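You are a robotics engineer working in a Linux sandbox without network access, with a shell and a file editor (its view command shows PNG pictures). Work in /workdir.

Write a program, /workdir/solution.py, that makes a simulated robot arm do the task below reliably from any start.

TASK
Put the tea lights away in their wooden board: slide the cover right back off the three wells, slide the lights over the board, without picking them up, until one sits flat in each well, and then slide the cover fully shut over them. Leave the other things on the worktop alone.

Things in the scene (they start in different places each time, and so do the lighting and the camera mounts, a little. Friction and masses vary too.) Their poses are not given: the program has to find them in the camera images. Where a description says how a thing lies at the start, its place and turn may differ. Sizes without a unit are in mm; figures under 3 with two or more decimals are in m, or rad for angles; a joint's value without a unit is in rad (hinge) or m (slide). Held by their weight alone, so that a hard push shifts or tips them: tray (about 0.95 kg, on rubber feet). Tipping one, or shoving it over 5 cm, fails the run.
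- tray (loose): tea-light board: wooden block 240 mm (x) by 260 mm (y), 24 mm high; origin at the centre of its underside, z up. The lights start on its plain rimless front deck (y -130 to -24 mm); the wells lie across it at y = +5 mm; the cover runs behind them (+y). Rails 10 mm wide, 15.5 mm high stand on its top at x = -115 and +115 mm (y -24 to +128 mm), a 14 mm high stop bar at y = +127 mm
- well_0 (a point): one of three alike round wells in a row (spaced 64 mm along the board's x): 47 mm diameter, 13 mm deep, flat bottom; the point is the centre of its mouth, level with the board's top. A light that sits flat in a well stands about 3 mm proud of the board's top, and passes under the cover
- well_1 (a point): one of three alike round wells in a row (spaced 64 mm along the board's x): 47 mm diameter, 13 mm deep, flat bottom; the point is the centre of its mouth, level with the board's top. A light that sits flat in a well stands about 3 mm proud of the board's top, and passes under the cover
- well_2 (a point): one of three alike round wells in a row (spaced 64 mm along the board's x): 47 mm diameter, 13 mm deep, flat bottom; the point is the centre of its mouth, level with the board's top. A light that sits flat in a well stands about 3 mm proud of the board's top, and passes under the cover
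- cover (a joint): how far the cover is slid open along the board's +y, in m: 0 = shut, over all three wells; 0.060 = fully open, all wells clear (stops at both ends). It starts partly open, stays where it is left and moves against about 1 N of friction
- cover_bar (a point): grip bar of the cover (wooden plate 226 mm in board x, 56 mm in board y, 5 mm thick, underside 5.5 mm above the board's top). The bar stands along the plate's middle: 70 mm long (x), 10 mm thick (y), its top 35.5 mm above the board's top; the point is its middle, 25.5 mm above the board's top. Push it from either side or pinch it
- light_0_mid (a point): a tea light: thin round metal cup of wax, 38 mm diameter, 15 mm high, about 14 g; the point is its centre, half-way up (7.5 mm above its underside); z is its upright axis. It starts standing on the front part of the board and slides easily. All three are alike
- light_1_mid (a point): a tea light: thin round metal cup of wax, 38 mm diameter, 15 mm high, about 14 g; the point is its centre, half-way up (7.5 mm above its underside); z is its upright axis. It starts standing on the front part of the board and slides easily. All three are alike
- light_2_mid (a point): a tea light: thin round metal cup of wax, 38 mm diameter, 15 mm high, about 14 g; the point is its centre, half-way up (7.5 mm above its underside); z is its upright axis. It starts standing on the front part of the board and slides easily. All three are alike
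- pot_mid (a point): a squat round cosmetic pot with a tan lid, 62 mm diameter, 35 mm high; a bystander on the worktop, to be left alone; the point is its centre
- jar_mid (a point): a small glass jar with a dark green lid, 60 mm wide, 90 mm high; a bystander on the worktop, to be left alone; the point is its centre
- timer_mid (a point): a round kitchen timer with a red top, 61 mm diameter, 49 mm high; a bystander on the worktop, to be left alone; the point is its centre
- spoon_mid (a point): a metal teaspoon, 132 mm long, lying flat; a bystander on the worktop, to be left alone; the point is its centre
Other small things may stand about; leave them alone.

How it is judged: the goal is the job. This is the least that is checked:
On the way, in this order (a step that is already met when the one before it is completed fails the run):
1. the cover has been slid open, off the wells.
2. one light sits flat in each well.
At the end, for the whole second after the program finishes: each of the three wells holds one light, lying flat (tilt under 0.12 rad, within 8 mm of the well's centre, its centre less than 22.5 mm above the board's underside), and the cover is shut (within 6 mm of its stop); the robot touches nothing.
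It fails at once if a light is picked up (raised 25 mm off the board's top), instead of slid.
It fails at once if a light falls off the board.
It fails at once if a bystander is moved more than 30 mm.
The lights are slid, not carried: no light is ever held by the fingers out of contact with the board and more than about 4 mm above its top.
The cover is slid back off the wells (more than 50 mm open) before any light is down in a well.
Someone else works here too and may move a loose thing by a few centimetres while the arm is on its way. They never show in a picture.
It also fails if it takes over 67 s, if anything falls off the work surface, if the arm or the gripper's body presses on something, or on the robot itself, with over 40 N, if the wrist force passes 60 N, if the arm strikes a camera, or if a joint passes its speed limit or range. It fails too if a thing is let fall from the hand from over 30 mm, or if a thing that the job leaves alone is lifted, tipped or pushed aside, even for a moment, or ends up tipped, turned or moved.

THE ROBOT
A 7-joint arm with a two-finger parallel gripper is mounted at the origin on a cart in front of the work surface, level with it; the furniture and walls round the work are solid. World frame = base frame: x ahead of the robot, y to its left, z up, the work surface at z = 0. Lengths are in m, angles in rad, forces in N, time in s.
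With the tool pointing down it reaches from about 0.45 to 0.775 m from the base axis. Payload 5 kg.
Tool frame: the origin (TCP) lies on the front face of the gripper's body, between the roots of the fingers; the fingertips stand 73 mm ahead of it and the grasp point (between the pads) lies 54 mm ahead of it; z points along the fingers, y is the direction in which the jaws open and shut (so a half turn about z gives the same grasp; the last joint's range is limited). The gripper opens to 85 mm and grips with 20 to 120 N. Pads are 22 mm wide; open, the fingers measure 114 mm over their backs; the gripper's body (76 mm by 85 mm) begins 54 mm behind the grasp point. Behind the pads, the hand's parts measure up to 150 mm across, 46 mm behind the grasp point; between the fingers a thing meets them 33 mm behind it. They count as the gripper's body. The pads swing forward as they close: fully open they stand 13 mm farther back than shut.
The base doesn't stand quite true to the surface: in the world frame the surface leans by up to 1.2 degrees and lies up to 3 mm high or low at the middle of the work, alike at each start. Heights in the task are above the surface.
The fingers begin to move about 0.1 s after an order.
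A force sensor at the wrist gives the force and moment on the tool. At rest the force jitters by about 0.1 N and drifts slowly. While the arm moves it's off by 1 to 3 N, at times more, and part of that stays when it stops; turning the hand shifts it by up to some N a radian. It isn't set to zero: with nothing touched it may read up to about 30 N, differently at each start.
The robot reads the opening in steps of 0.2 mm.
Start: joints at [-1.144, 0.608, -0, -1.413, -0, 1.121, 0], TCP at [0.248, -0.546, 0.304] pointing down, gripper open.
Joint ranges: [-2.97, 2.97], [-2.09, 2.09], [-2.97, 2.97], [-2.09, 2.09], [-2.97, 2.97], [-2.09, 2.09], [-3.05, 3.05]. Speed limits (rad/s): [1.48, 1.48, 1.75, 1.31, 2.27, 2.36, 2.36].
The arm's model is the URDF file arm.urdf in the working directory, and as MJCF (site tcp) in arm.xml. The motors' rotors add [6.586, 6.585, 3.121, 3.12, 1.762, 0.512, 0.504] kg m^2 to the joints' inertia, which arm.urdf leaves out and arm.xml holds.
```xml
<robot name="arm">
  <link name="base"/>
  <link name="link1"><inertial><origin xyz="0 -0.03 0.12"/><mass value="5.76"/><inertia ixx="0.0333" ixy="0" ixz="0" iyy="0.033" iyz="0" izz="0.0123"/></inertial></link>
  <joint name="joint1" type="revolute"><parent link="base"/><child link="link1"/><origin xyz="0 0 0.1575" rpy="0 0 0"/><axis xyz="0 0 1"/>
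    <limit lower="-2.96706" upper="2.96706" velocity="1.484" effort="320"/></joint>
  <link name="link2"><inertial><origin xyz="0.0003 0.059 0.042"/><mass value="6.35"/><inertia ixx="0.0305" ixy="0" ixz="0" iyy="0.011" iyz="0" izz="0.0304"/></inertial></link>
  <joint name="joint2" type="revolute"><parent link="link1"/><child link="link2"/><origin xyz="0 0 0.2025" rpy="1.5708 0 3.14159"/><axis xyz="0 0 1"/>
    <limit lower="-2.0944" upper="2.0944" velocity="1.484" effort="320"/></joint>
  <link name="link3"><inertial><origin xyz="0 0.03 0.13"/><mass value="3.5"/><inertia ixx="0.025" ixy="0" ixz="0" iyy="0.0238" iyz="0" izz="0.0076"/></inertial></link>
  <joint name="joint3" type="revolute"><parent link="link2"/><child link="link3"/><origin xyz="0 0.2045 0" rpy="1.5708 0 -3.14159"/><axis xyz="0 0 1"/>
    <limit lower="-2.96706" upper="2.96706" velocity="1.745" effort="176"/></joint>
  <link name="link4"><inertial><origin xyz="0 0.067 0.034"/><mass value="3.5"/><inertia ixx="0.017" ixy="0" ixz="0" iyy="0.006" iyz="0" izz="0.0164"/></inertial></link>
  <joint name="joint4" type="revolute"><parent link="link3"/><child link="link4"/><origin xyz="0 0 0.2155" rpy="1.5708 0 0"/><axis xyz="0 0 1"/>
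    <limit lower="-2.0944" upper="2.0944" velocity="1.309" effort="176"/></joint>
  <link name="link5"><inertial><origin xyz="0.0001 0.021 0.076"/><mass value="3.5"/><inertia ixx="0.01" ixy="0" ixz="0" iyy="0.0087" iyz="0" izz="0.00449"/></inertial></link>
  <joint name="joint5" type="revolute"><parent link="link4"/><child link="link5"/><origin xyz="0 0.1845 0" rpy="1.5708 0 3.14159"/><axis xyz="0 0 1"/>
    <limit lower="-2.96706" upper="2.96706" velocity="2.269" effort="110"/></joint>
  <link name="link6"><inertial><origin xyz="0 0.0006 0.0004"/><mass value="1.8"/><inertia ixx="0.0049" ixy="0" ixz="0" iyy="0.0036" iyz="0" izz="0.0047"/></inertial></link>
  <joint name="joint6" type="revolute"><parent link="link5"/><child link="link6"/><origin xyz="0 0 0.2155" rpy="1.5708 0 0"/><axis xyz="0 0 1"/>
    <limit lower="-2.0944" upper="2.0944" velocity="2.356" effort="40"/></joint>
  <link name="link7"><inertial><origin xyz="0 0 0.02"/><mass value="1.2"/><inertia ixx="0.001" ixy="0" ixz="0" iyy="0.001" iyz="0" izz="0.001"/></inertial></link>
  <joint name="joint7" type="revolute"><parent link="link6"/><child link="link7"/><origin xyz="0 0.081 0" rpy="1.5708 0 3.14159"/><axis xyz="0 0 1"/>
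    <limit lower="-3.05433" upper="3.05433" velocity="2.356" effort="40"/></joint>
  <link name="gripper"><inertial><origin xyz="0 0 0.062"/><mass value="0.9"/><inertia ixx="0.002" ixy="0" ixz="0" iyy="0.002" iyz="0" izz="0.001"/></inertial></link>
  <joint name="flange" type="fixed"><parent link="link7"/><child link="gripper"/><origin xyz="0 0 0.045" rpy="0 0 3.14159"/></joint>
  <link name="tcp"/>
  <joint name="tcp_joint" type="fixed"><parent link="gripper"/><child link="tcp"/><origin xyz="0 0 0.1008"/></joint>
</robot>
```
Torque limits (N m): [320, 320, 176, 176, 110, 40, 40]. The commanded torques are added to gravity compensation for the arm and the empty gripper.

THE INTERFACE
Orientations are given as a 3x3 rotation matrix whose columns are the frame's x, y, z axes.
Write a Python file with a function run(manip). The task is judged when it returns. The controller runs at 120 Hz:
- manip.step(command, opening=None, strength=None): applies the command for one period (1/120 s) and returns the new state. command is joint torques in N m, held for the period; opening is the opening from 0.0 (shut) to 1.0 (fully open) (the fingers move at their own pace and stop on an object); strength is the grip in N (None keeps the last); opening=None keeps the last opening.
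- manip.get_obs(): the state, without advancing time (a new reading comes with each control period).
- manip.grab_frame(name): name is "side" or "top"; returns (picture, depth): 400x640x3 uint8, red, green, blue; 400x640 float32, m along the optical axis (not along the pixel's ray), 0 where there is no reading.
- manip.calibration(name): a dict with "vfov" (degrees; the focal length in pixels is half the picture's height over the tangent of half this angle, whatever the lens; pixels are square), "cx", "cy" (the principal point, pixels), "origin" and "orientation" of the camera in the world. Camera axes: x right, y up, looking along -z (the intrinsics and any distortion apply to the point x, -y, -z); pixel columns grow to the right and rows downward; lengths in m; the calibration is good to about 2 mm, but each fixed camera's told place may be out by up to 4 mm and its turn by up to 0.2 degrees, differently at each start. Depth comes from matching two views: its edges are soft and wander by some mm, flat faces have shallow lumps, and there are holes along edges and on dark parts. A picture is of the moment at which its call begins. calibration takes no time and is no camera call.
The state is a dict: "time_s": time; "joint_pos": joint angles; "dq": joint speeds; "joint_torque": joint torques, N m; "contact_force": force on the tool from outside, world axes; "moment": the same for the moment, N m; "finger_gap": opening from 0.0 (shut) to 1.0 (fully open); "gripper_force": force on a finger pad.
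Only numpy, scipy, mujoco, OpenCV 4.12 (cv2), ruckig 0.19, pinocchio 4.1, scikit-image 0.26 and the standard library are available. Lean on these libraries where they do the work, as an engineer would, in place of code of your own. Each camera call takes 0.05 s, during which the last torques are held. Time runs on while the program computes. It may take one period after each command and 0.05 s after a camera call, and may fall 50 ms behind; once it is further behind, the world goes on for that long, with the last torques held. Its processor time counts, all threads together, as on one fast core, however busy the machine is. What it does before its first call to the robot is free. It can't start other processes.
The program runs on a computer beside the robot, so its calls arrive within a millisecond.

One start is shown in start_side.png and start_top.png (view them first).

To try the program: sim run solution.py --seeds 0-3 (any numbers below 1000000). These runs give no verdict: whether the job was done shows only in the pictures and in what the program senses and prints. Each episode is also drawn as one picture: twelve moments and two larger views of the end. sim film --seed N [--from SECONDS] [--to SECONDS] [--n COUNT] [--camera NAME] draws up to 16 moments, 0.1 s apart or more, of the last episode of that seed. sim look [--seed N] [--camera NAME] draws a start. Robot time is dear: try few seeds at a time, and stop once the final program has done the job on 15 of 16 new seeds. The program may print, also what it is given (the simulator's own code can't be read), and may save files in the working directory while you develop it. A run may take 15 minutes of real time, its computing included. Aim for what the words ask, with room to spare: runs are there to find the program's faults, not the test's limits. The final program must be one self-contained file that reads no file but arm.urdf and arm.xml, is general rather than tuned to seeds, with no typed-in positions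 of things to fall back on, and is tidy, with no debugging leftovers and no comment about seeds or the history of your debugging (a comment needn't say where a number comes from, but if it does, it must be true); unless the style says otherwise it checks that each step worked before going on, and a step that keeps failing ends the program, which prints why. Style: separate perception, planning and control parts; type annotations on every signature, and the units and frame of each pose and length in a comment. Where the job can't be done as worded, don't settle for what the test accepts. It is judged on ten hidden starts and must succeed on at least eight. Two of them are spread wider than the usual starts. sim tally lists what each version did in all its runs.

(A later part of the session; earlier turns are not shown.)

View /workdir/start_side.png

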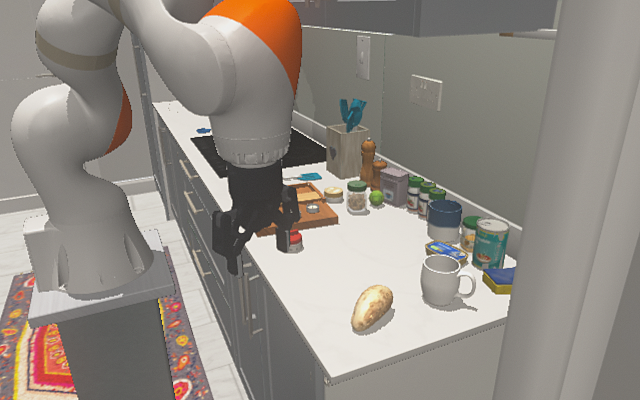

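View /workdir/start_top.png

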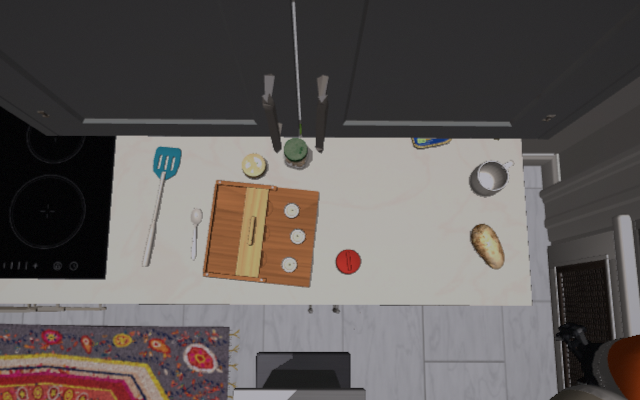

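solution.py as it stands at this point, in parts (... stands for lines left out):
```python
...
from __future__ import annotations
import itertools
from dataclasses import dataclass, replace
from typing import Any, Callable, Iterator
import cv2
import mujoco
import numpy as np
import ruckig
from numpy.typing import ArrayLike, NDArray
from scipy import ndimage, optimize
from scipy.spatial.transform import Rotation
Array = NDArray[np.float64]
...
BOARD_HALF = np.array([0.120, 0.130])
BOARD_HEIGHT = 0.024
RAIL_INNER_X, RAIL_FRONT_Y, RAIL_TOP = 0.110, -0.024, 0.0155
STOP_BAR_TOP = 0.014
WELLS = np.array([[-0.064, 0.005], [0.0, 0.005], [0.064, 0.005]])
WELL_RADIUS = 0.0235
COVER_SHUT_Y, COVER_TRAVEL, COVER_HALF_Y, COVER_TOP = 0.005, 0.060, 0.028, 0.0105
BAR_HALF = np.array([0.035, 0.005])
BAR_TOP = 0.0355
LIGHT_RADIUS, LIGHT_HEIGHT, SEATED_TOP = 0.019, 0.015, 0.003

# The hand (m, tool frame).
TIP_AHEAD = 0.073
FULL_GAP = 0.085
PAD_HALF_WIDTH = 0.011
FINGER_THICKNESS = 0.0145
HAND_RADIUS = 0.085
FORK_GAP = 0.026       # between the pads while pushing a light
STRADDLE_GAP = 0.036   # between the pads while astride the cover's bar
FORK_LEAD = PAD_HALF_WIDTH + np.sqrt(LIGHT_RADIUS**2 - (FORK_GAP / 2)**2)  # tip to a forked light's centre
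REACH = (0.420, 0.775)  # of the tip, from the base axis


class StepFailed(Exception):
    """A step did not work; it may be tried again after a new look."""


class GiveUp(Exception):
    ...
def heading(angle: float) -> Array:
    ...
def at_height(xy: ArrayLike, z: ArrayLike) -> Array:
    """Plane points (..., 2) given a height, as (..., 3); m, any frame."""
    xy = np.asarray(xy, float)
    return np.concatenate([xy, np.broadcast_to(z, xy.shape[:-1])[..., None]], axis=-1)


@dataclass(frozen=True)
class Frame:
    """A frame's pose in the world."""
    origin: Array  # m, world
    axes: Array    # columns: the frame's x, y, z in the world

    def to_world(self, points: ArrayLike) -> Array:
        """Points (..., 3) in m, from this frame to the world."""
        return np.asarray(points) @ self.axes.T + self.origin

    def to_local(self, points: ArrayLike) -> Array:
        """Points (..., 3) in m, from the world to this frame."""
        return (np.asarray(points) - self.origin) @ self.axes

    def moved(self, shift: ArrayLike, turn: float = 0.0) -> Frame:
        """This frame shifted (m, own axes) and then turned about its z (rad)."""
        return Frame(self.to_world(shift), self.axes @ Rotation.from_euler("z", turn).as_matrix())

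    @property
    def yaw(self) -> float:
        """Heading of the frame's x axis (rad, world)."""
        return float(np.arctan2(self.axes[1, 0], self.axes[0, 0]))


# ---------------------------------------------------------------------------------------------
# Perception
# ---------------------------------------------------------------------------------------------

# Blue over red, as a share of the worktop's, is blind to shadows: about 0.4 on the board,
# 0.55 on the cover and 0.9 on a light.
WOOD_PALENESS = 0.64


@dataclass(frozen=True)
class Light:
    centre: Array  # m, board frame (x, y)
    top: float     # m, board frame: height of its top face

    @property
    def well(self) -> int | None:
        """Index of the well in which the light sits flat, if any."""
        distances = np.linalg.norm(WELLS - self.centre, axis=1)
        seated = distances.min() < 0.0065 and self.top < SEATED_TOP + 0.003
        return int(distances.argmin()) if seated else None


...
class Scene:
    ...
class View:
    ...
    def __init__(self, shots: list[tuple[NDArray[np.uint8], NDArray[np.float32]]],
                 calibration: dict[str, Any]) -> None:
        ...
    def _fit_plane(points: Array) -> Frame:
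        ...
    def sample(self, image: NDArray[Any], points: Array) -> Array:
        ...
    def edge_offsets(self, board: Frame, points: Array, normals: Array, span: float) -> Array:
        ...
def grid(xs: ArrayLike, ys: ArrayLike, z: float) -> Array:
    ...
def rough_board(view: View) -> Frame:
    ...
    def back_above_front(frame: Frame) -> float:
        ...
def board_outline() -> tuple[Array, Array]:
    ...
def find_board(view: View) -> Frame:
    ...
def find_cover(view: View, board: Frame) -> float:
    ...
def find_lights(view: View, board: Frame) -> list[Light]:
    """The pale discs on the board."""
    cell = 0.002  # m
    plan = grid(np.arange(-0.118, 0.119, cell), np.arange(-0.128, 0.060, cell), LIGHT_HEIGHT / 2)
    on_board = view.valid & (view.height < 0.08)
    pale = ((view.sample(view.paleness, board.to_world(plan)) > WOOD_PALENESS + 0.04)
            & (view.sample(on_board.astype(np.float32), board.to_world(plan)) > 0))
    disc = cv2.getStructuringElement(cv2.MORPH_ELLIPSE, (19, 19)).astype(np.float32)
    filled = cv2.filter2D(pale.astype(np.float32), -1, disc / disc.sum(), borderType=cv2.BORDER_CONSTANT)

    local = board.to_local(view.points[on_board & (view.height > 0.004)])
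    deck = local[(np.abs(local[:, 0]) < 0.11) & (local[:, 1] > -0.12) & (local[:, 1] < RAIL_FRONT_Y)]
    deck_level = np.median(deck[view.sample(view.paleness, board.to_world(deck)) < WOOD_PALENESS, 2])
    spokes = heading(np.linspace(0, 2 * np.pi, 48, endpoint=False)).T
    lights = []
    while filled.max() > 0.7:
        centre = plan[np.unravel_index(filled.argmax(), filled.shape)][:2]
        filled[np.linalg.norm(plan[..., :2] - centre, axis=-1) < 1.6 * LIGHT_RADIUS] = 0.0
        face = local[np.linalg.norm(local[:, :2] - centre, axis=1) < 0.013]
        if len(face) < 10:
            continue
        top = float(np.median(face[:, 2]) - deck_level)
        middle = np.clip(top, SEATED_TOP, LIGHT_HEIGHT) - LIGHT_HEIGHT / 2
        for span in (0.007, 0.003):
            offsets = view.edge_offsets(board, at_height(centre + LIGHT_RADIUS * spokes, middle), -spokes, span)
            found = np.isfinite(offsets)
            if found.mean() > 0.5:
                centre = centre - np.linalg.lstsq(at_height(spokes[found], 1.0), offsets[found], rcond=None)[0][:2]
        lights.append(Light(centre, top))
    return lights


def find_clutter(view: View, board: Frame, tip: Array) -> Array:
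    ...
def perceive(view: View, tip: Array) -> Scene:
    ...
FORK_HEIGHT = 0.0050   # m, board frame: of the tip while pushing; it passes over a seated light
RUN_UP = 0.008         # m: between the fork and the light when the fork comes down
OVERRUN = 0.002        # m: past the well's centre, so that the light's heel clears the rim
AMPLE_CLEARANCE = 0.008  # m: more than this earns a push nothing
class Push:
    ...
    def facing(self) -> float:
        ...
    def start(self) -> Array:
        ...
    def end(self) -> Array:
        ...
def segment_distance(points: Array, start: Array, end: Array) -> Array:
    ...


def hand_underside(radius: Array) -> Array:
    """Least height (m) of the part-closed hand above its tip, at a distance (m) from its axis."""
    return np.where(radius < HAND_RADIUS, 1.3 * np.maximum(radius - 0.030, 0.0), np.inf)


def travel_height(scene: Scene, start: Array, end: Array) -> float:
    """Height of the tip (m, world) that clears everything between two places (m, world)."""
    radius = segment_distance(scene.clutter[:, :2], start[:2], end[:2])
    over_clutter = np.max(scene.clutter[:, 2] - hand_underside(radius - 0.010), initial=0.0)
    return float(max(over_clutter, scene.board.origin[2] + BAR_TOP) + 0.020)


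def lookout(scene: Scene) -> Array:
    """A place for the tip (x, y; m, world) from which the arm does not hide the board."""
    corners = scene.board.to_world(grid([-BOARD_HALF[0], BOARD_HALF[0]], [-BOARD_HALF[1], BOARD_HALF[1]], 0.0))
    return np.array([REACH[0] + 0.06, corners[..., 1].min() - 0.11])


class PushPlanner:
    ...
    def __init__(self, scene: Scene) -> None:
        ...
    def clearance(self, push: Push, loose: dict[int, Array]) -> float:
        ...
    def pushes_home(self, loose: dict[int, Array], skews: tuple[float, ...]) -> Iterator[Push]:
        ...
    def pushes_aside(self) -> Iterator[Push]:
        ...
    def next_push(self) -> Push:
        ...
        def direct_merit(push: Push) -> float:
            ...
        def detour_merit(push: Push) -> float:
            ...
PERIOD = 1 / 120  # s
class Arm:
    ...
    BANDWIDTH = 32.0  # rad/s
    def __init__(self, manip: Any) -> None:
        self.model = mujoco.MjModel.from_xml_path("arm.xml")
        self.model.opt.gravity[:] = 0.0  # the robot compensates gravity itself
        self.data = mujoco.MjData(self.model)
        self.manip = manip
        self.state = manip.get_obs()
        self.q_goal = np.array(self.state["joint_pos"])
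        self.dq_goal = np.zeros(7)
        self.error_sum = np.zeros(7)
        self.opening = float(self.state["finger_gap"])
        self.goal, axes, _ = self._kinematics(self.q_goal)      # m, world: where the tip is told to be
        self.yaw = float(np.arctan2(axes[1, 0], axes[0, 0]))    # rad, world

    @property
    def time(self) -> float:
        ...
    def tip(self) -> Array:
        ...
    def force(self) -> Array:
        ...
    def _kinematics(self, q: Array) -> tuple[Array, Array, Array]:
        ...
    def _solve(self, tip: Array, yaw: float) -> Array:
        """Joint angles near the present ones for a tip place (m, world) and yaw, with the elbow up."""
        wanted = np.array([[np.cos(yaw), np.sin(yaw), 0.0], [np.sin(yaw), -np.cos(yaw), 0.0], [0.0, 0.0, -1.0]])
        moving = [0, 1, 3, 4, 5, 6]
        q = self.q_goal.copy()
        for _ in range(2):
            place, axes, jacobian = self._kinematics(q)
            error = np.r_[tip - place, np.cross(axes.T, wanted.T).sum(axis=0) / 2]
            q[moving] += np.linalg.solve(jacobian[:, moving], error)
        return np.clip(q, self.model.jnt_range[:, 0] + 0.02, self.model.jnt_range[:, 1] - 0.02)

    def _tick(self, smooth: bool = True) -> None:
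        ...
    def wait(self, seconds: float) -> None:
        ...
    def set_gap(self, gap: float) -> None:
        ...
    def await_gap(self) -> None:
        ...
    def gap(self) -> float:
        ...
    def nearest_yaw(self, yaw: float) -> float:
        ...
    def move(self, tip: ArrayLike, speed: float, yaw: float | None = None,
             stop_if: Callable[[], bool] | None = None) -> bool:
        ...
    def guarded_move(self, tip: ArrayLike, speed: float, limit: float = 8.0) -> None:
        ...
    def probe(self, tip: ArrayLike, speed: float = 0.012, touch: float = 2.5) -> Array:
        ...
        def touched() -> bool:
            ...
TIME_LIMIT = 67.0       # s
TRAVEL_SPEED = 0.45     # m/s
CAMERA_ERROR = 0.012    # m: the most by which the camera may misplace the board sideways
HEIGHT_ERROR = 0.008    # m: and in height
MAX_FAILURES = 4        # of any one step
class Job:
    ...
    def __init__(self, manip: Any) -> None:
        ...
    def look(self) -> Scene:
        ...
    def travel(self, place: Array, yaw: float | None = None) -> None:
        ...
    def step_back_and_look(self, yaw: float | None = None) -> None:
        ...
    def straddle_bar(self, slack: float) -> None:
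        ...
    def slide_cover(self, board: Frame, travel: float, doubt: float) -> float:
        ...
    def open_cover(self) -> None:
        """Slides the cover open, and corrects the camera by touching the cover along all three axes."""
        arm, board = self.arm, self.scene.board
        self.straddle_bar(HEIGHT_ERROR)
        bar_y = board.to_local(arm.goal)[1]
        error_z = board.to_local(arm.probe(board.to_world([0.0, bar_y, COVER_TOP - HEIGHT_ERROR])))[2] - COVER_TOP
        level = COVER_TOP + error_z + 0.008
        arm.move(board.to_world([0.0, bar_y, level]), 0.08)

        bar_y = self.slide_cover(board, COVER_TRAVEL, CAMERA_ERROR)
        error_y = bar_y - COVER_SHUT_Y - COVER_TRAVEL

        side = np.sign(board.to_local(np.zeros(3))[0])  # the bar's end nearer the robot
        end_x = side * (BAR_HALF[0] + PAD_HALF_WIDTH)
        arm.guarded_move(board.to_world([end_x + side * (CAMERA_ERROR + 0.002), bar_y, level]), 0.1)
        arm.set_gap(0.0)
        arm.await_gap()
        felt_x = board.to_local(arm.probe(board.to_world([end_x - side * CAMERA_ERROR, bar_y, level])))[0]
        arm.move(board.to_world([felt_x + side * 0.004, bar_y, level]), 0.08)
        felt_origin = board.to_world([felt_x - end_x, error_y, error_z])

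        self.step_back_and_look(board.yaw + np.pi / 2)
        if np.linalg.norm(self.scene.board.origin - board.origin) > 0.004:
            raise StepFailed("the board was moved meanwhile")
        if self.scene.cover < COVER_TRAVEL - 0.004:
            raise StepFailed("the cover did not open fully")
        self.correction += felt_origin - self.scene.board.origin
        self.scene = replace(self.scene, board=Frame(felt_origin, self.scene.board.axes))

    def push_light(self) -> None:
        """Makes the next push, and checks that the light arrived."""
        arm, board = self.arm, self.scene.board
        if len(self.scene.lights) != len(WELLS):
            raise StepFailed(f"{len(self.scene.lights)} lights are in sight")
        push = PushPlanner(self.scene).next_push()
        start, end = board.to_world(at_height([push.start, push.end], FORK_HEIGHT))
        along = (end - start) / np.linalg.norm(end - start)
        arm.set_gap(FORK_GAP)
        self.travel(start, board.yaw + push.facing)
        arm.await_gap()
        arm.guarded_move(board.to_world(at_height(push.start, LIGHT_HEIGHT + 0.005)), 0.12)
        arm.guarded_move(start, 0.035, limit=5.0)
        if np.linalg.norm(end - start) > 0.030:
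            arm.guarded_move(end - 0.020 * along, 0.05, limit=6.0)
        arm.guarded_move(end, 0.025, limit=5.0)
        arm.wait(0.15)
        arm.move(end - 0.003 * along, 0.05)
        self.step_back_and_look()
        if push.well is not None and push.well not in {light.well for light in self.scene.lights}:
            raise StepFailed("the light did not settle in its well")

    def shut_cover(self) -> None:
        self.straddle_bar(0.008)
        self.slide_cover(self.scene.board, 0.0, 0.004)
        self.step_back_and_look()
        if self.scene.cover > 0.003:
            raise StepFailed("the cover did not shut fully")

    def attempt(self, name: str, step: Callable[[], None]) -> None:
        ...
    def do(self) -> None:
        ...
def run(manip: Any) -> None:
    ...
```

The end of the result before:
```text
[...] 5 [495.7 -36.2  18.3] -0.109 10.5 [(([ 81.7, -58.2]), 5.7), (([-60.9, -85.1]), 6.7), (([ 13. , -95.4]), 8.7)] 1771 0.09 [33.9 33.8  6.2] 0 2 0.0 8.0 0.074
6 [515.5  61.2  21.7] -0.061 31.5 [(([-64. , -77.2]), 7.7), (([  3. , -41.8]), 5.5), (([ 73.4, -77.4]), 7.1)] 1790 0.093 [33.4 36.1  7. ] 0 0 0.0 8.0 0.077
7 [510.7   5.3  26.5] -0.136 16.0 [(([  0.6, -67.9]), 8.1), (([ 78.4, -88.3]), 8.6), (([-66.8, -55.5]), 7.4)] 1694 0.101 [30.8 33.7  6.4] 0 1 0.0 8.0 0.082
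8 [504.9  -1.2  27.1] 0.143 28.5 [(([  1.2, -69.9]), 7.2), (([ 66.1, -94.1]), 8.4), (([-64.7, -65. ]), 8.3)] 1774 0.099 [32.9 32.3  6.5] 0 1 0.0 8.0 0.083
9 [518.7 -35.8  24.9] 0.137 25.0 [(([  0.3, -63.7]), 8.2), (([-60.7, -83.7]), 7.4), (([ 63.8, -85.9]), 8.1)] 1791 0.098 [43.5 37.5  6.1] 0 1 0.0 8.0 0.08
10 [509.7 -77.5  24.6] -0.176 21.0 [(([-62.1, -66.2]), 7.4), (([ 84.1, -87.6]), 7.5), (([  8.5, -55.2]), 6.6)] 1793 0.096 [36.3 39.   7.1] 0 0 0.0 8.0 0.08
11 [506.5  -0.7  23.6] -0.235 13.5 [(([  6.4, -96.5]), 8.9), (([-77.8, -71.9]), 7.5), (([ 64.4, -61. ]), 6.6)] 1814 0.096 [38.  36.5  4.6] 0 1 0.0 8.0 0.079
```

```bash
cd /workdir; python - <<'E'
s=open('solution.py').read()
def R(a,b):
    global s
    assert s.count(a)==1,a
    s=s.replace(a,b)
R("LIGHT_RADIUS, LIGHT_HEIGHT, SEATED_TOP = 0.019, 0.015, 0.003","LIGHT_RADIUS, LIGHT_HEIGHT = 0.019, 0.015\nSEATED_DROP = 0.012  # how much lower a light stands in a well than on the deck")
R("REACH = (0.420, 0.775)  # of the tip, from the base axis","REACH = (0.370, 0.775)  # of the tip, from the base axis; the inner end needs the hand to lean")
R("WOOD_PALENESS = 0.64\n","WOOD_PALENESS = 0.64\nWAX_LEVEL = 0.0075  # m above a light's underside, where the depth camera finds its wax\n")
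R("    top: float     # m, board frame: height of its top face","    drop: float    # m: how much lower it is than a light on the deck")
R("self.top < SEATED_TOP + 0.003","self.drop > SEATED_DROP - 0.004")
R("""        top = float(np.median(face[:, 2]) - deck_level)
        middle = np.clip(top, SEATED_TOP, LIGHT_HEIGHT) - LIGHT_HEIGHT / 2
""","""        drop = float(deck_level + WAX_LEVEL - np.median(face[:, 2]))
        middle = LIGHT_HEIGHT / 2 - np.clip(drop, 0.0, SEATED_DROP)
""")
R("Light(centre, top)","Light(centre, drop)")
R("def travel_height(",'''def hand_lean(tip: Array) -> float:
    """How far (rad) the hand must lean outward for the elbow to stay in range, with its tip at a place (m, world)."""
    shortfall = 0.424 - np.hypot(tip[0], tip[1])
    return float(0.004 * np.logaddexp(0.0, shortfall / 0.004) / 0.30)


def fork_place(board: Frame, xy: Array) -> Array:
    """The tip's place (m, world) for pushing at xy (m, board frame), raised for the lower finger of a leaning hand."""
    place = board.to_world(at_height(xy, FORK_HEIGHT))
    return place + [0.0, 0.0, hand_lean(place) * FORK_GAP / 2]


def travel_height(''')
R("np.array([REACH[0] + 0.06, corners","np.array([0.48, corners")
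R("""        moving = [0, 1""","""        sideways = at_height(heading(np.arctan2(tip[1], tip[0]) + np.pi / 2), 0.0)
        wanted = Rotation.from_rotvec(hand_lean(tip) * sideways).as_matrix() @ wanted
        moving = [0, 1""")
R("board.to_world(at_height([push.start, push.end], FORK_HEIGHT))","fork_place(board, push.start), fork_place(board, push.end)")
R("arm.guarded_move(board.to_world(at_height(push.start, LIGHT_HEIGHT + 0.005)), 0.12)","arm.guarded_move(start + [0.0, 0.0, LIGHT_HEIGHT], 0.12)")
R("side = np.sign(board.to_local(np.zeros(3))[0])  # the bar's end nearer the robot","side = -np.sign(board.to_local(np.zeros(3))[0])  # the bar's end farther from the robot")
open('solution.py','w').write(s)
E
cat > hook.txt <<'E'

# ---- dev hook
import pickle, os
np.set_printoptions(precision=1,suppress=True,linewidth=200)
LOG=[];SH=[]
_t=Arm._tick
def _tick(self,smooth=True):
    _t(self,smooth); s=self.state
    LOG.append(np.r_[s['time_s'],self.goal,self.tip,s['contact_force'],s['finger_gap'],s['joint_pos'],self.q_goal,s['dq'],s['joint_torque']])
Arm._tick=_tick
_l=Job.look
def _look(self):
    sc=_l(self)
    print(f"{self.arm.time:.1f} look",(sc.board.origin-self.correction)*1e3,round(sc.board.yaw,3),'cov',round(sc.cover*1e3,1),*[np.r_[l.centre,l.drop]*1e3 for l in sorted(sc.lights,key=lambda l:l.centre[0])],'corr',self.correction*1e3)
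    return sc
Job.look=_look
_v=View.__init__
def _vi(self,shots,cal): SH.append((shots,cal)); _v(self,shots,cal)
View.__init__=_vi
_p=Arm.probe
def _pr(self,*a,**k):
    r=_p(self,*a,**k); print(f"{self.time:.2f} probe",r*1e3); return r
Arm.probe=_pr
_n=PushPlanner.next_push
def _np(self):
    p=_n(self); print('   push',p.source*1e3,p.target*1e3,p.well,p.skew,'clr',round(self.clearance(p,self.loose)*1e3,1)); return p
PushPlanner.next_push=_np
_run=run
def run(manip):
    try: _run(manip)
    finally:
        import time
        name=f'logs/{time.time_ns()}.pkl'; print(name)
        pickle.dump((np.array(LOG),SH),open(name,'wb'))
E
mkdir -p logs; cat solution.py hook.txt > dev.py; sim run dev.py --seeds 0-0
```

```text
seed 0: ran (39.32 s, 0.05 s of it while the program computed)
  peaks (forces smoothed over 0.04 s; joint_speed as a share of its limit): {'wrist_N': 6.17, 'joint_speed': 0.72}
  printed:
    0.3 look [524.9  -9.1  22.7] -0.244 cov 28.0 [-71.2 -94.3   1.6] [  7.7 -54.4   2.1] [ 56.7 -62.7   1. ] corr [0. 0. 0.]
    1.8 look [525.   -9.1  22.7] -0.244 cov 28.0 [-71.3 -94.3   0.9] [  7.6 -54.4   1.1] [ 56.6 -62.7   1.1] corr [0. 0. 0.]
    4.90 probe [532.9  22.9  31.8]
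    7.31 probe [543.9  67.5  39.8]
    10.32 probe [582.2  44.6  40.3]
    12.6 look [525.   -9.   22.7] -0.244 cov 62.0 [-71.2 -94.5   1.6] [  7.7 -54.3   1.7] [ 56.6 -62.8   0.6] corr [0. 0. 0.]
       push [-71.2 -94.5] [-63.9   7. ] 0 0.0 clr 8.0
    19.2 look [525.   -9.   22.7] -0.244 cov 62.0 [-62.9   6.4  12.9] [  7.5 -54.3   0.6] [ 56.7 -62.8   1.1] corr [-2.9  1.6 -1.5]
       push [  7.5 -54.3] [-0.3  7. ] 1 -0.3 clr 8.0
    25.1 look [524.9  -9.   22.7] -0.244 cov 62.0 [-62.9   6.4  14. ] [ 1.8  5.9 12.2] [ 56.5 -62.8  -0.3] corr [-2.9  1.6 -1.5]
       push [ 56.5 -62.8] [64.2  7. ] 2 0.0 clr 8.0
    31.1 look [525.   -9.   22.6] -0.244 cov 62.0 [-62.9   6.4  12.9] [ 1.8  5.9 12.7] [62.   3.5 12.8] corr [-2.9  1.6 -1.5]
    36.03 probe [519.8 -15.5  39.6]
    38.0 look [525.   -9.1  22.6] -0.244 cov 2.0 corr [-2.9  1.6 -1.5]
    Done in 38.0 s: three lights seated, cover shut.
    logs/1799215176980149654.pkl
seed 0 drawn, picture: /workdir/pics/film_13_0.png
1 run
```

View /workdir/pics/film_13_0.png

```bash
cd /workdir; cat > pl.py <<'E'
import pickle,sys,glob,numpy as np,cv2
f=sys.argv[1] if len(sys.argv)>1 and sys.argv[1]!='-' else sorted(glob.glob('logs/*'))[-1]
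L,SH=pickle.load(open(f,'rb'))
t0,t1=(float(sys.argv[2]),float(sys.argv[3])) if len(sys.argv)>3 else (0,L[-1,0])
L=L[(L[:,0]>=t0)&(L[:,0]<=t1)]
def panel(Y,lo,hi,name):
    im=np.full((260,1700,3),255,np.uint8);X=(L[:,0]-t0)/(t1-t0)*1650+45
    for v in np.linspace(lo,hi,9):
        y=int(250-(v-lo)/(hi-lo)*240);cv2.line(im,(45,y),(1700,y),(220,)*3);cv2.putText(im,f'{v:.3g}',(0,y+4),0,.4,(0,0,0))
    for t in np.arange(np.ceil(t0),t1,1 if t1-t0<20 else 2):
        x=int((t-t0)/(t1-t0)*1650+45);cv2.line(im,(x,0),(x,260),(220,)*3);cv2.putText(im,f'{t:.0f}',(x,258),0,.4,(0,0,0))
    for y,c in zip(Y.T,[(0,0,255),(0,160,0),(255,0,0),(0,0,0)]):
        cv2.polylines(im,[np.c_[X,250-(np.clip(y,lo,hi)-lo)/(hi-lo)*240].astype(np.int32)],False,c)
    cv2.putText(im,name,(60,20),0,.6,(0,0,0));return im
cv2.imwrite('m.png',np.vstack([panel(L[:,7:10]-np.median(L[:,7:10],0),-8,8,'force'),panel((L[:,4:7]-L[:,1:4])*1e3,-2,2,'err mm'),panel(np.c_[L[:,1]-.5,L[:,2],L[:,3],L[:,10]*.085]*1e3,-120,120,'goal')]))
E
python pl.py; cp m.png m2.png; python pl.py - 3 12
```

View /workdir/m2.png

View /workdir/m.png

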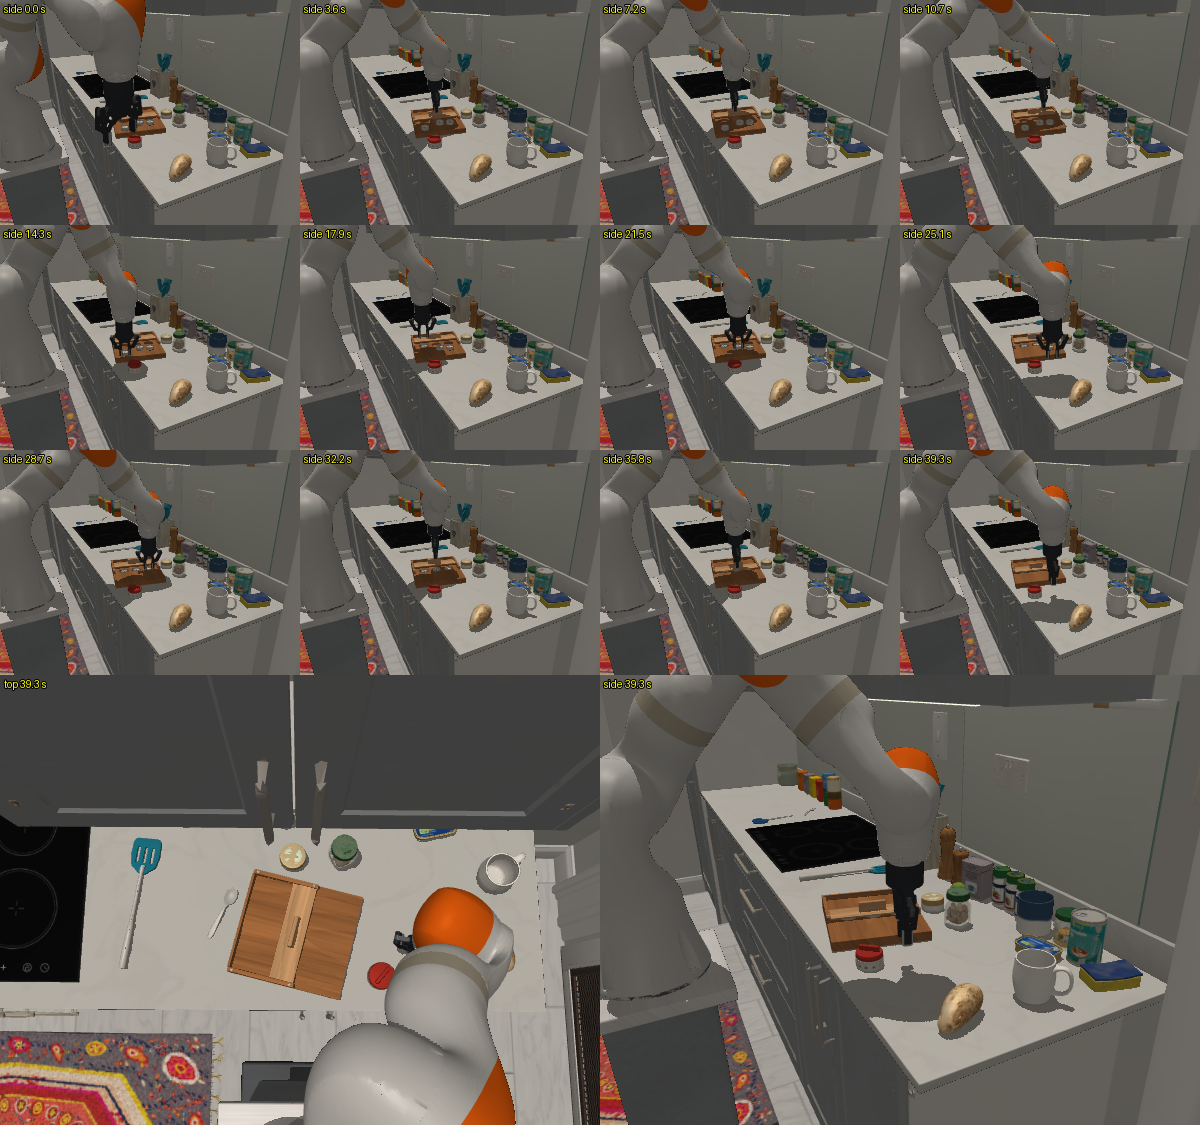

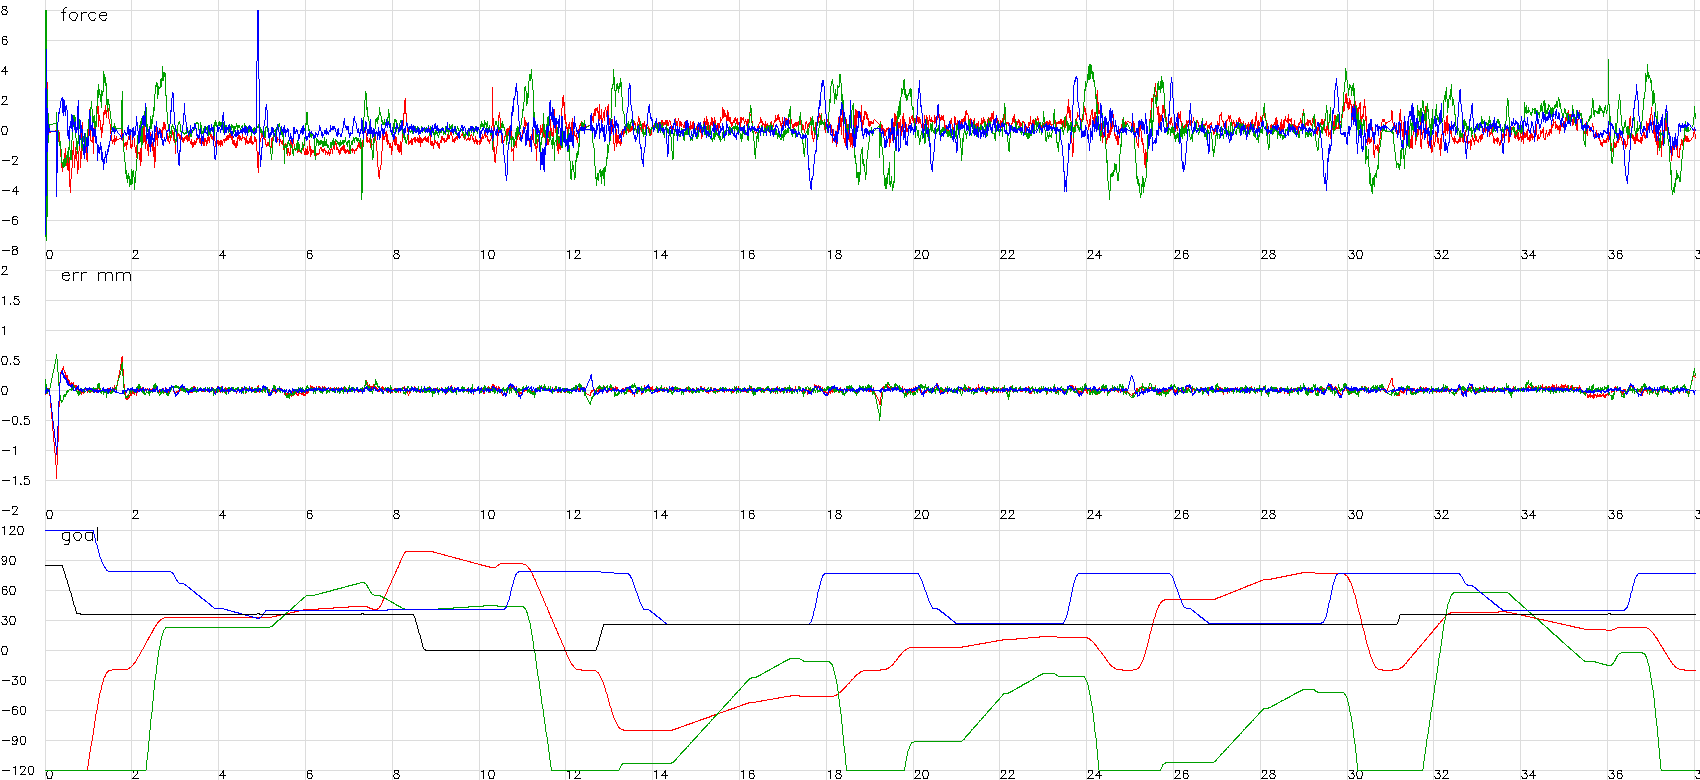

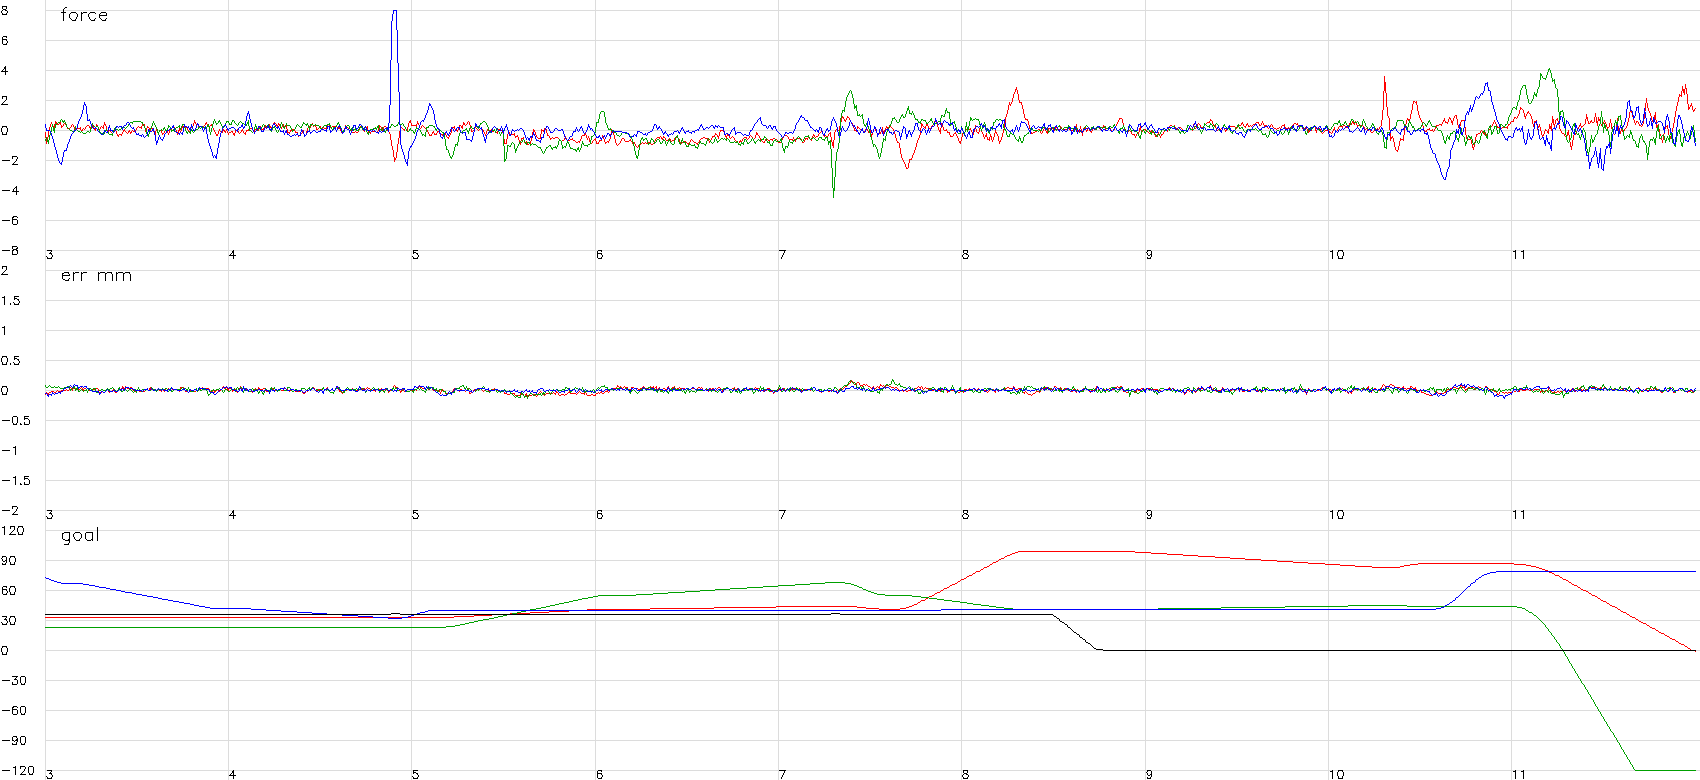

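```bash
cd /workdir; cat > t2.py <<'E'
import pickle,glob,numpy as np,cv2,solution as S
np.set_printoptions(precision=2,suppress=True,linewidth=200)
L,SH=pickle.load(open(sorted(glob.glob('logs/*'))[-1],'rb'))
ims=[]
for i in (2,5,6):
    v=S.View(*SH[i]);b=S.find_board(v)
    ys=np.arange(-.14,.14,.00025)
    pr=np.median(v.sample(v.paleness,b.to_world(S.grid([-.1,-.095,-.033,.033,.095,.1],ys,.008))),0)
    g=S.ndimage.gaussian_filter1d(pr,6,order=1);m=abs(ys)<.11
    print(ys[m][g[m].argmax()]*1e3,ys[m][g[m].argmin()]*1e3)
    p,n=S.board_outline();sis=np.sum((b.to_local(v.camera.origin)-p)[:,:2]*n,1)>0;p[sis,2]=-.024
    o=v.edge_offsets(b,p,n,.006)*1e3
    print([np.nanmean(o[a:c]).round(2) for a,c in((0,30),(30,45),(45,60),(60,90),(90,105),(105,120))])
    G=b.to_world(S.grid(np.arange(-.14,.14,.0005),np.arange(-.14,.14,.0005),0.0))
    im=np.stack([v.sample(SH[i][0][0][0][...,k].astype(float),G) for k in(2,1,0)],-1).astype(np.uint8).copy()
    for w in S.WELLS: cv2.circle(im,(int((w[1]+.14)*2000),int((w[0]+.14)*2000)),47,(0,255,0))
    cv2.rectangle(im,(20,40),(540,520),(255,0,0));ims.append(im)
cv2.imwrite('m.png',np.hstack(ims))
E
python t2.py
```

View /workdir/m.png

```text
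38.25000000000014 95.0000000000002
[np.float64(-0.35), np.float64(-0.72), np.float64(-1.02), np.float64(-0.35), np.float64(-0.75), np.float64(-1.05)]
38.25000000000014 95.0000000000002
[np.float64(-0.35), np.float64(-0.72), np.float64(-1.12), np.float64(-0.37), np.float64(-0.75), np.float64(-1.05)]
-21.999999999999908 35.00000000000014
[np.float64(-0.35), np.float64(-0.75), np.float64(-1.02), np.float64(-0.43), np.float64(-0.75), np.float64(-1.05)]
```

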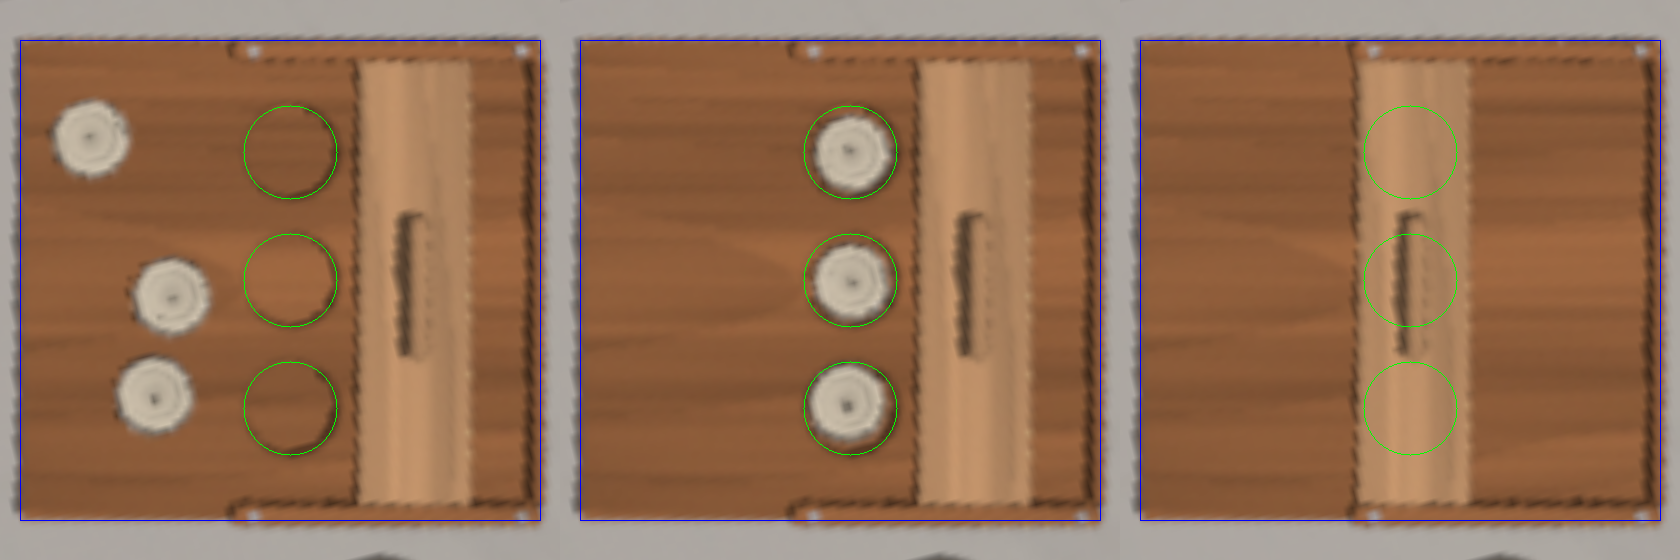

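```bash
cd /workdir; python - <<'E'
s=open('solution.py').read()
def R(a,b):
    global s
    assert s.count(a)==1,a
    s=s.replace(a,b)
R("axes[0, 0]))    # rad, world\n","axes[0, 0]))    # rad, world\n        self._tick(smooth=False)\n")
R("self.scene.cover > 0.003","self.scene.cover > 0.004")
open('solution.py','w').write(s)
E
cat solution.py hook.txt > dev.py; sim run dev.py --seeds 1-4;  sim run dev.py --seeds 11-11
```

```text
seed 1: ran (39.1 s, 0.21 s of it while the program computed)
  peaks (forces smoothed over 0.04 s; joint_speed as a share of its limit): {'wrist_N': 4.87, 'joint_speed': 0.59}
  printed:
    0.3 look [522.6 -17.4  22.9] 0.224 cov 16.5 [-53.1 -96.5  -0.9] [ -7.1 -56.7  -1. ] [ 68.5 -65.2   0.2] corr [0. 0. 0.]
    1.9 look [522.6 -17.4  22.9] 0.225 cov 16.5 [-53.1 -96.5  -1.8] [ -7.3 -56.6  -1.1] [ 68.4 -65.2  -0.4] corr [0. 0. 0.]
    4.98 probe [517.7   3.6  31.7]
    7.25 probe [505.9  54.5  39.6]
    9.86 probe [555.3  52.5  40.2]
    12.1 look [522.5 -17.2  23. ] 0.225 cov 61.5 [-53.3 -96.3  -1.7] [ -7.1 -56.6  -0.9] [ 68.4 -65.4   0.5] corr [0. 0. 0.]
       push [ 68.4 -65.4] [63.9  7. ] 2 0.0 clr 8.0
    18.4 look [522.5 -17.2  22.8] 0.225 cov 61.5 [-53.3 -96.3  -1.3] [ -7.1 -56.6  -1.5] [66.5  6.8 12.8] corr [ 2.6 -3.9 -1.7]
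       push [-53.3 -96.3] [-64.2   7. ] 0 -0.15 clr 6.5
    24.9 look [522.5 -17.2  22.9] 0.225 cov 61.5 [-63.1   9.4  12.6] [ -7.2 -56.6  -0.6] [66.5  6.8 13.7] corr [ 2.6 -3.9 -1.7]
       push [ -7.2 -56.6] [0.2 7. ] 1 0.0 clr 8.0
    30.9 look [522.5 -17.2  22.9] 0.225 cov 61.5 [-63.1   9.4  13. ] [ 1.7  8.2 11.7] [66.6  6.8 13.1] corr [ 2.6 -3.9 -1.7]
    35.82 probe [526.8 -29.1  39.7]
    37.8 look [522.5 -17.4  23. ] 0.225 cov 1.5 corr [ 2.6 -3.9 -1.7]
    Done in 37.8 s: three lights seated, cover shut.
    logs/1799215312492136812.pkl
seed 2: ran (39.7 s, 0.21 s of it while the program computed)
  peaks (forces smoothed over 0.04 s; joint_speed as a share of its limit): {'wrist_N': 5.32, 'joint_speed': 0.73}
  printed:
    0.3 look [516.  -17.6  22.9] -0.205 cov 23.5 [-71.4 -76.2   1.1] [  2.8 -61.3  -0.9] [ 70.1 -90.    0.3] corr [0. 0. 0.]
    1.8 look [516.  -17.6  23. ] -0.205 cov 23.5 [-71.4 -76.2   0.8] [  2.8 -61.3  -0.6] [ 70.2 -90.1   1. ] corr [0. 0. 0.]
    4.97 probe [521.7  10.3  31.7]
    7.42 probe [531.7  58.9  39.8]
    10.46 probe [570.6  37.5  40.3]
    12.7 look [516.  -17.5  23. ] -0.205 cov 62.0 [-71.4 -76.2   1.4] [  2.8 -61.2  -0.6] [ 70.  -90.   -0.3] corr [0. 0. 0.]
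       push [-71.4 -76.2] [-63.8   7. ] 0 0.0 clr 8.0
    19.1 look [516.  -17.5  23. ] -0.205 cov 62.0 [-64.    6.3  11.6] [  2.8 -61.3  -0.8] [ 70.1 -90.1   0.3] corr [-3.4  0.8 -1.9]
       push [ 70.1 -90.1] [63.9  7. ] 2 0.0 clr 8.0
    25.6 look [516.  -17.5  23.1] -0.205 cov 62.0 [-63.9   6.3  12.4] [  2.8 -61.2  -0.6] [61.8  3.1 10.6] corr [-3.4  0.8 -1.9]
       push [  2.8 -61.2] [-0.1  7. ] 1 0.0 clr 8.0
    31.5 look [516.  -17.5  23. ] -0.205 cov 62.0 [-63.9   6.3  12.2] [ 0.8  4.7 13. ] [62.1  3.2 11.7] corr [-3.4  0.8 -1.9]
    36.42 probe [510.6 -24.9  39.6]
    38.4 look [515.9 -17.6  23. ] -0.205 cov 2.0 corr [-3.4  0.8 -1.9]
    Done in 38.4 s: three lights seated, cover shut.
    logs/1799215310324852436.pkl
seed 3: ran (39.68 s, 0.16 s of it while the program computed)
  peaks (forces smoothed over 0.04 s; joint_speed as a share of its limit): {'wrist_N': 4.0, 'joint_speed': 0.61}
  printed:
    0.2 look [502.3   2.6  23.9] 0.042 cov 11.5 [-64.  -71.3   0.5] [  5.9 -93.3   1. ] [ 65.9 -56.6  -1.7] corr [0. 0. 0.]
    1.8 look [502.3   2.5  24. ] 0.043 cov 11.5 [-64.  -71.2   0.5] [  5.8 -93.2   0.7] [ 65.8 -56.6  -2.2] corr [0. 0. 0.]
    4.98 probe [501.5  19.   31.5]
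    8.12 probe [498.6  85.2  39.2]
    10.83 probe [545.3  74.2  39.8]
    13.1 look [502.2   2.7  23.9] 0.043 cov 61.5 [-63.9 -71.3  -0.3] [  6.  -93.3   2.3] [ 66.  -56.7  -2.4] corr [0. 0. 0.]
       push [-63.9 -71.3] [-64.   7.] 0 0.0 clr 8.0
    19.2 look [502.2   2.7  23.9] 0.042 cov 61.5 [-63.6   6.4   9.2] [  5.9 -93.4   1.4] [ 66.  -56.7  -2. ] corr [ 0.1  4.6 -2.8]
       push [  5.9 -93.4] [-0.1  7. ] 1 0.0 clr 8.0
    25.7 look [502.2   2.7  23.9] 0.043 cov 61.5 [-63.6   6.5   9.8] [-0.6  5.3 11.8] [ 66.1 -56.7  -2.9] corr [ 0.1  4.6 -2.8]
       push [ 66.1 -56.7] [63.9  7. ] 2 0.0 clr 8.0
    31.6 look [502.2   2.7  23.9] 0.043 cov 61.5 [-63.6   6.5   9.6] [-0.5  5.3 11.8] [63.8  5.7 13. ] corr [ 0.1  4.6 -2.8]
    36.44 probe [502.5  -1.   39.7]
    38.4 look [502.2   2.5  23.9] 0.043 cov 1.5 corr [ 0.1  4.6 -2.8]
    Done in 38.4 s: three lights seated, cover shut.
    logs/1799215310599134804.pkl
seed 4: ran (38.07 s, 0.05 s of it while the program computed)
  peaks (forces smoothed over 0.04 s; joint_speed as a share of its limit): {'wrist_N': 5.49, 'joint_speed': 0.67}
  printed:
    0.2 look [533.2 -49.9  18.6] -0.212 cov 22.5 [-74.9 -58.5  -0. ] [ -2.7 -67.7  -1.3] [ 69.2 -50.4  -0.5] corr [0. 0. 0.]
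    1.7 look [533.2 -50.   18.5] -0.213 cov 23.0 [-74.9 -58.5   0.5] [ -2.6 -67.6  -1.2] [ 69.4 -50.3   0.5] corr [0. 0. 0.]
    4.42 probe [538.9 -22.6  32. ]
    7.01 probe [549.7  27.8  39.9]
    9.42 probe [595.8   4.6  40.5]
    11.7 look [533.2 -49.9  18.5] -0.213 cov 61.5 [-74.9 -58.5  -0.5] [ -2.5 -67.8  -1. ] [ 69.6 -50.3   1.4] corr [0. 0. 0.]
       push [ 69.6 -50.3] [63.8  7. ] 2 0.0 clr 8.0
    17.7 look [533.2 -49.9  18.6] -0.213 cov 61.5 [-74.9 -58.5  -0.4] [ -2.5 -67.8  -0.9] [62.9  4.  13.4] corr [4.1 0.6 3. ]
       push [ -2.5 -67.8] [0.1 7. ] 1 0.0 clr 8.0
    23.8 look [533.2 -49.9  18.6] -0.213 cov 61.5 [-74.9 -58.5  -1.4] [ 2.2  4.7 11.5] [62.8  3.9 12.9] corr [4.1 0.6 3. ]
       push [-74.9 -58.5] [-63.7   7. ] 0 0.0 clr 8.0
    29.8 look [533.2 -49.9  18.5] -0.213 cov 61.5 [-62.3   7.   13.6] [ 2.2  4.7 11.6] [62.8  3.9 14. ] corr [4.1 0.6 3. ]
    34.78 probe [535.3 -57.5  40. ]
    36.8 look [533.2 -50.   18.5] -0.213 cov 1.0 corr [4.1 0.6 3. ]
    Done in 36.8 s: three lights seated, cover shut.
    logs/1799215309852448664.pkl
seed 1 drawn, picture: /workdir/pics/film_17_1.png
seed 2 drawn, picture: /workdir/pics/film_17_2.png
seed 3 drawn, picture: /workdir/pics/film_17_3.png
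seed 4 drawn, picture: /workdir/pics/film_17_4.png
4 run
seed 11: ran (39.61 s, 0.1 s of it while the program computed)
  peaks (forces smoothed over 0.04 s; joint_speed as a share of its limit): {'wrist_N': 4.21, 'joint_speed': 0.73}
  printed:
    0.3 look [506.5  -0.8  23.5] -0.235 cov 13.5 [-78.2 -71.9   0.8] [  5.6 -96.4  -0.2] [ 63.1 -61.    0.8] corr [0. 0. 0.]
    1.8 look [506.5  -0.7  23.6] -0.235 cov 13.5 [-78.1 -71.9   0.8] [  5.6 -96.4  -0.9] [ 63.2 -61.    1.4] corr [0. 0. 0.]
    4.97 probe [510.8  17.3  31.6]
    8.00 probe [525.5  79.1  39.6]
    10.28 probe [572.5  54.5  40.1]
    12.6 look [506.6  -0.6  23.5] -0.236 cov 62.0 [-78.2 -71.8   1.6] [  5.6 -96.5  -1.1] [ 63.  -61.    0.9] corr [0. 0. 0.]
       push [  5.6 -96.5] [-0.1  7. ] 1 0.0 clr 8.0
    19.2 look [506.6  -0.6  23.6] -0.236 cov 62.0 [-78.3 -71.8  -0.3] [ 1.2  5.2 12.3] [ 63.1 -61.    0.9] corr [ 6.2  2.6 -2.3]
       push [-78.3 -71.8] [-63.6   7. ] 0 0.0 clr 8.0
    25.5 look [506.6  -0.7  23.5] -0.236 cov 62.0 [-62.9   6.   12.8] [ 1.2  5.2 13.2] [ 62.9 -61.   -0.8] corr [ 6.2  2.6 -2.3]
       push [ 62.9 -61. ] [64.  7.] 2 0.0 clr 8.0
    31.4 look [506.5  -0.6  23.6] -0.236 cov 62.0 [-62.9   6.   13. ] [ 1.2  5.3 12.7] [63.2  5.8 13.4] corr [ 6.2  2.6 -2.3]
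    36.33 probe [510.6  -6.1  39.8]
    38.3 look [506.6  -0.8  23.5] -0.236 cov 2.0 corr [ 6.2  2.6 -2.3]
    Done in 38.3 s: three lights seated, cover shut.
    logs/1799215405168753612.pkl
seed 11 drawn, picture: /workdir/pics/film_18_11.png
1 run
```

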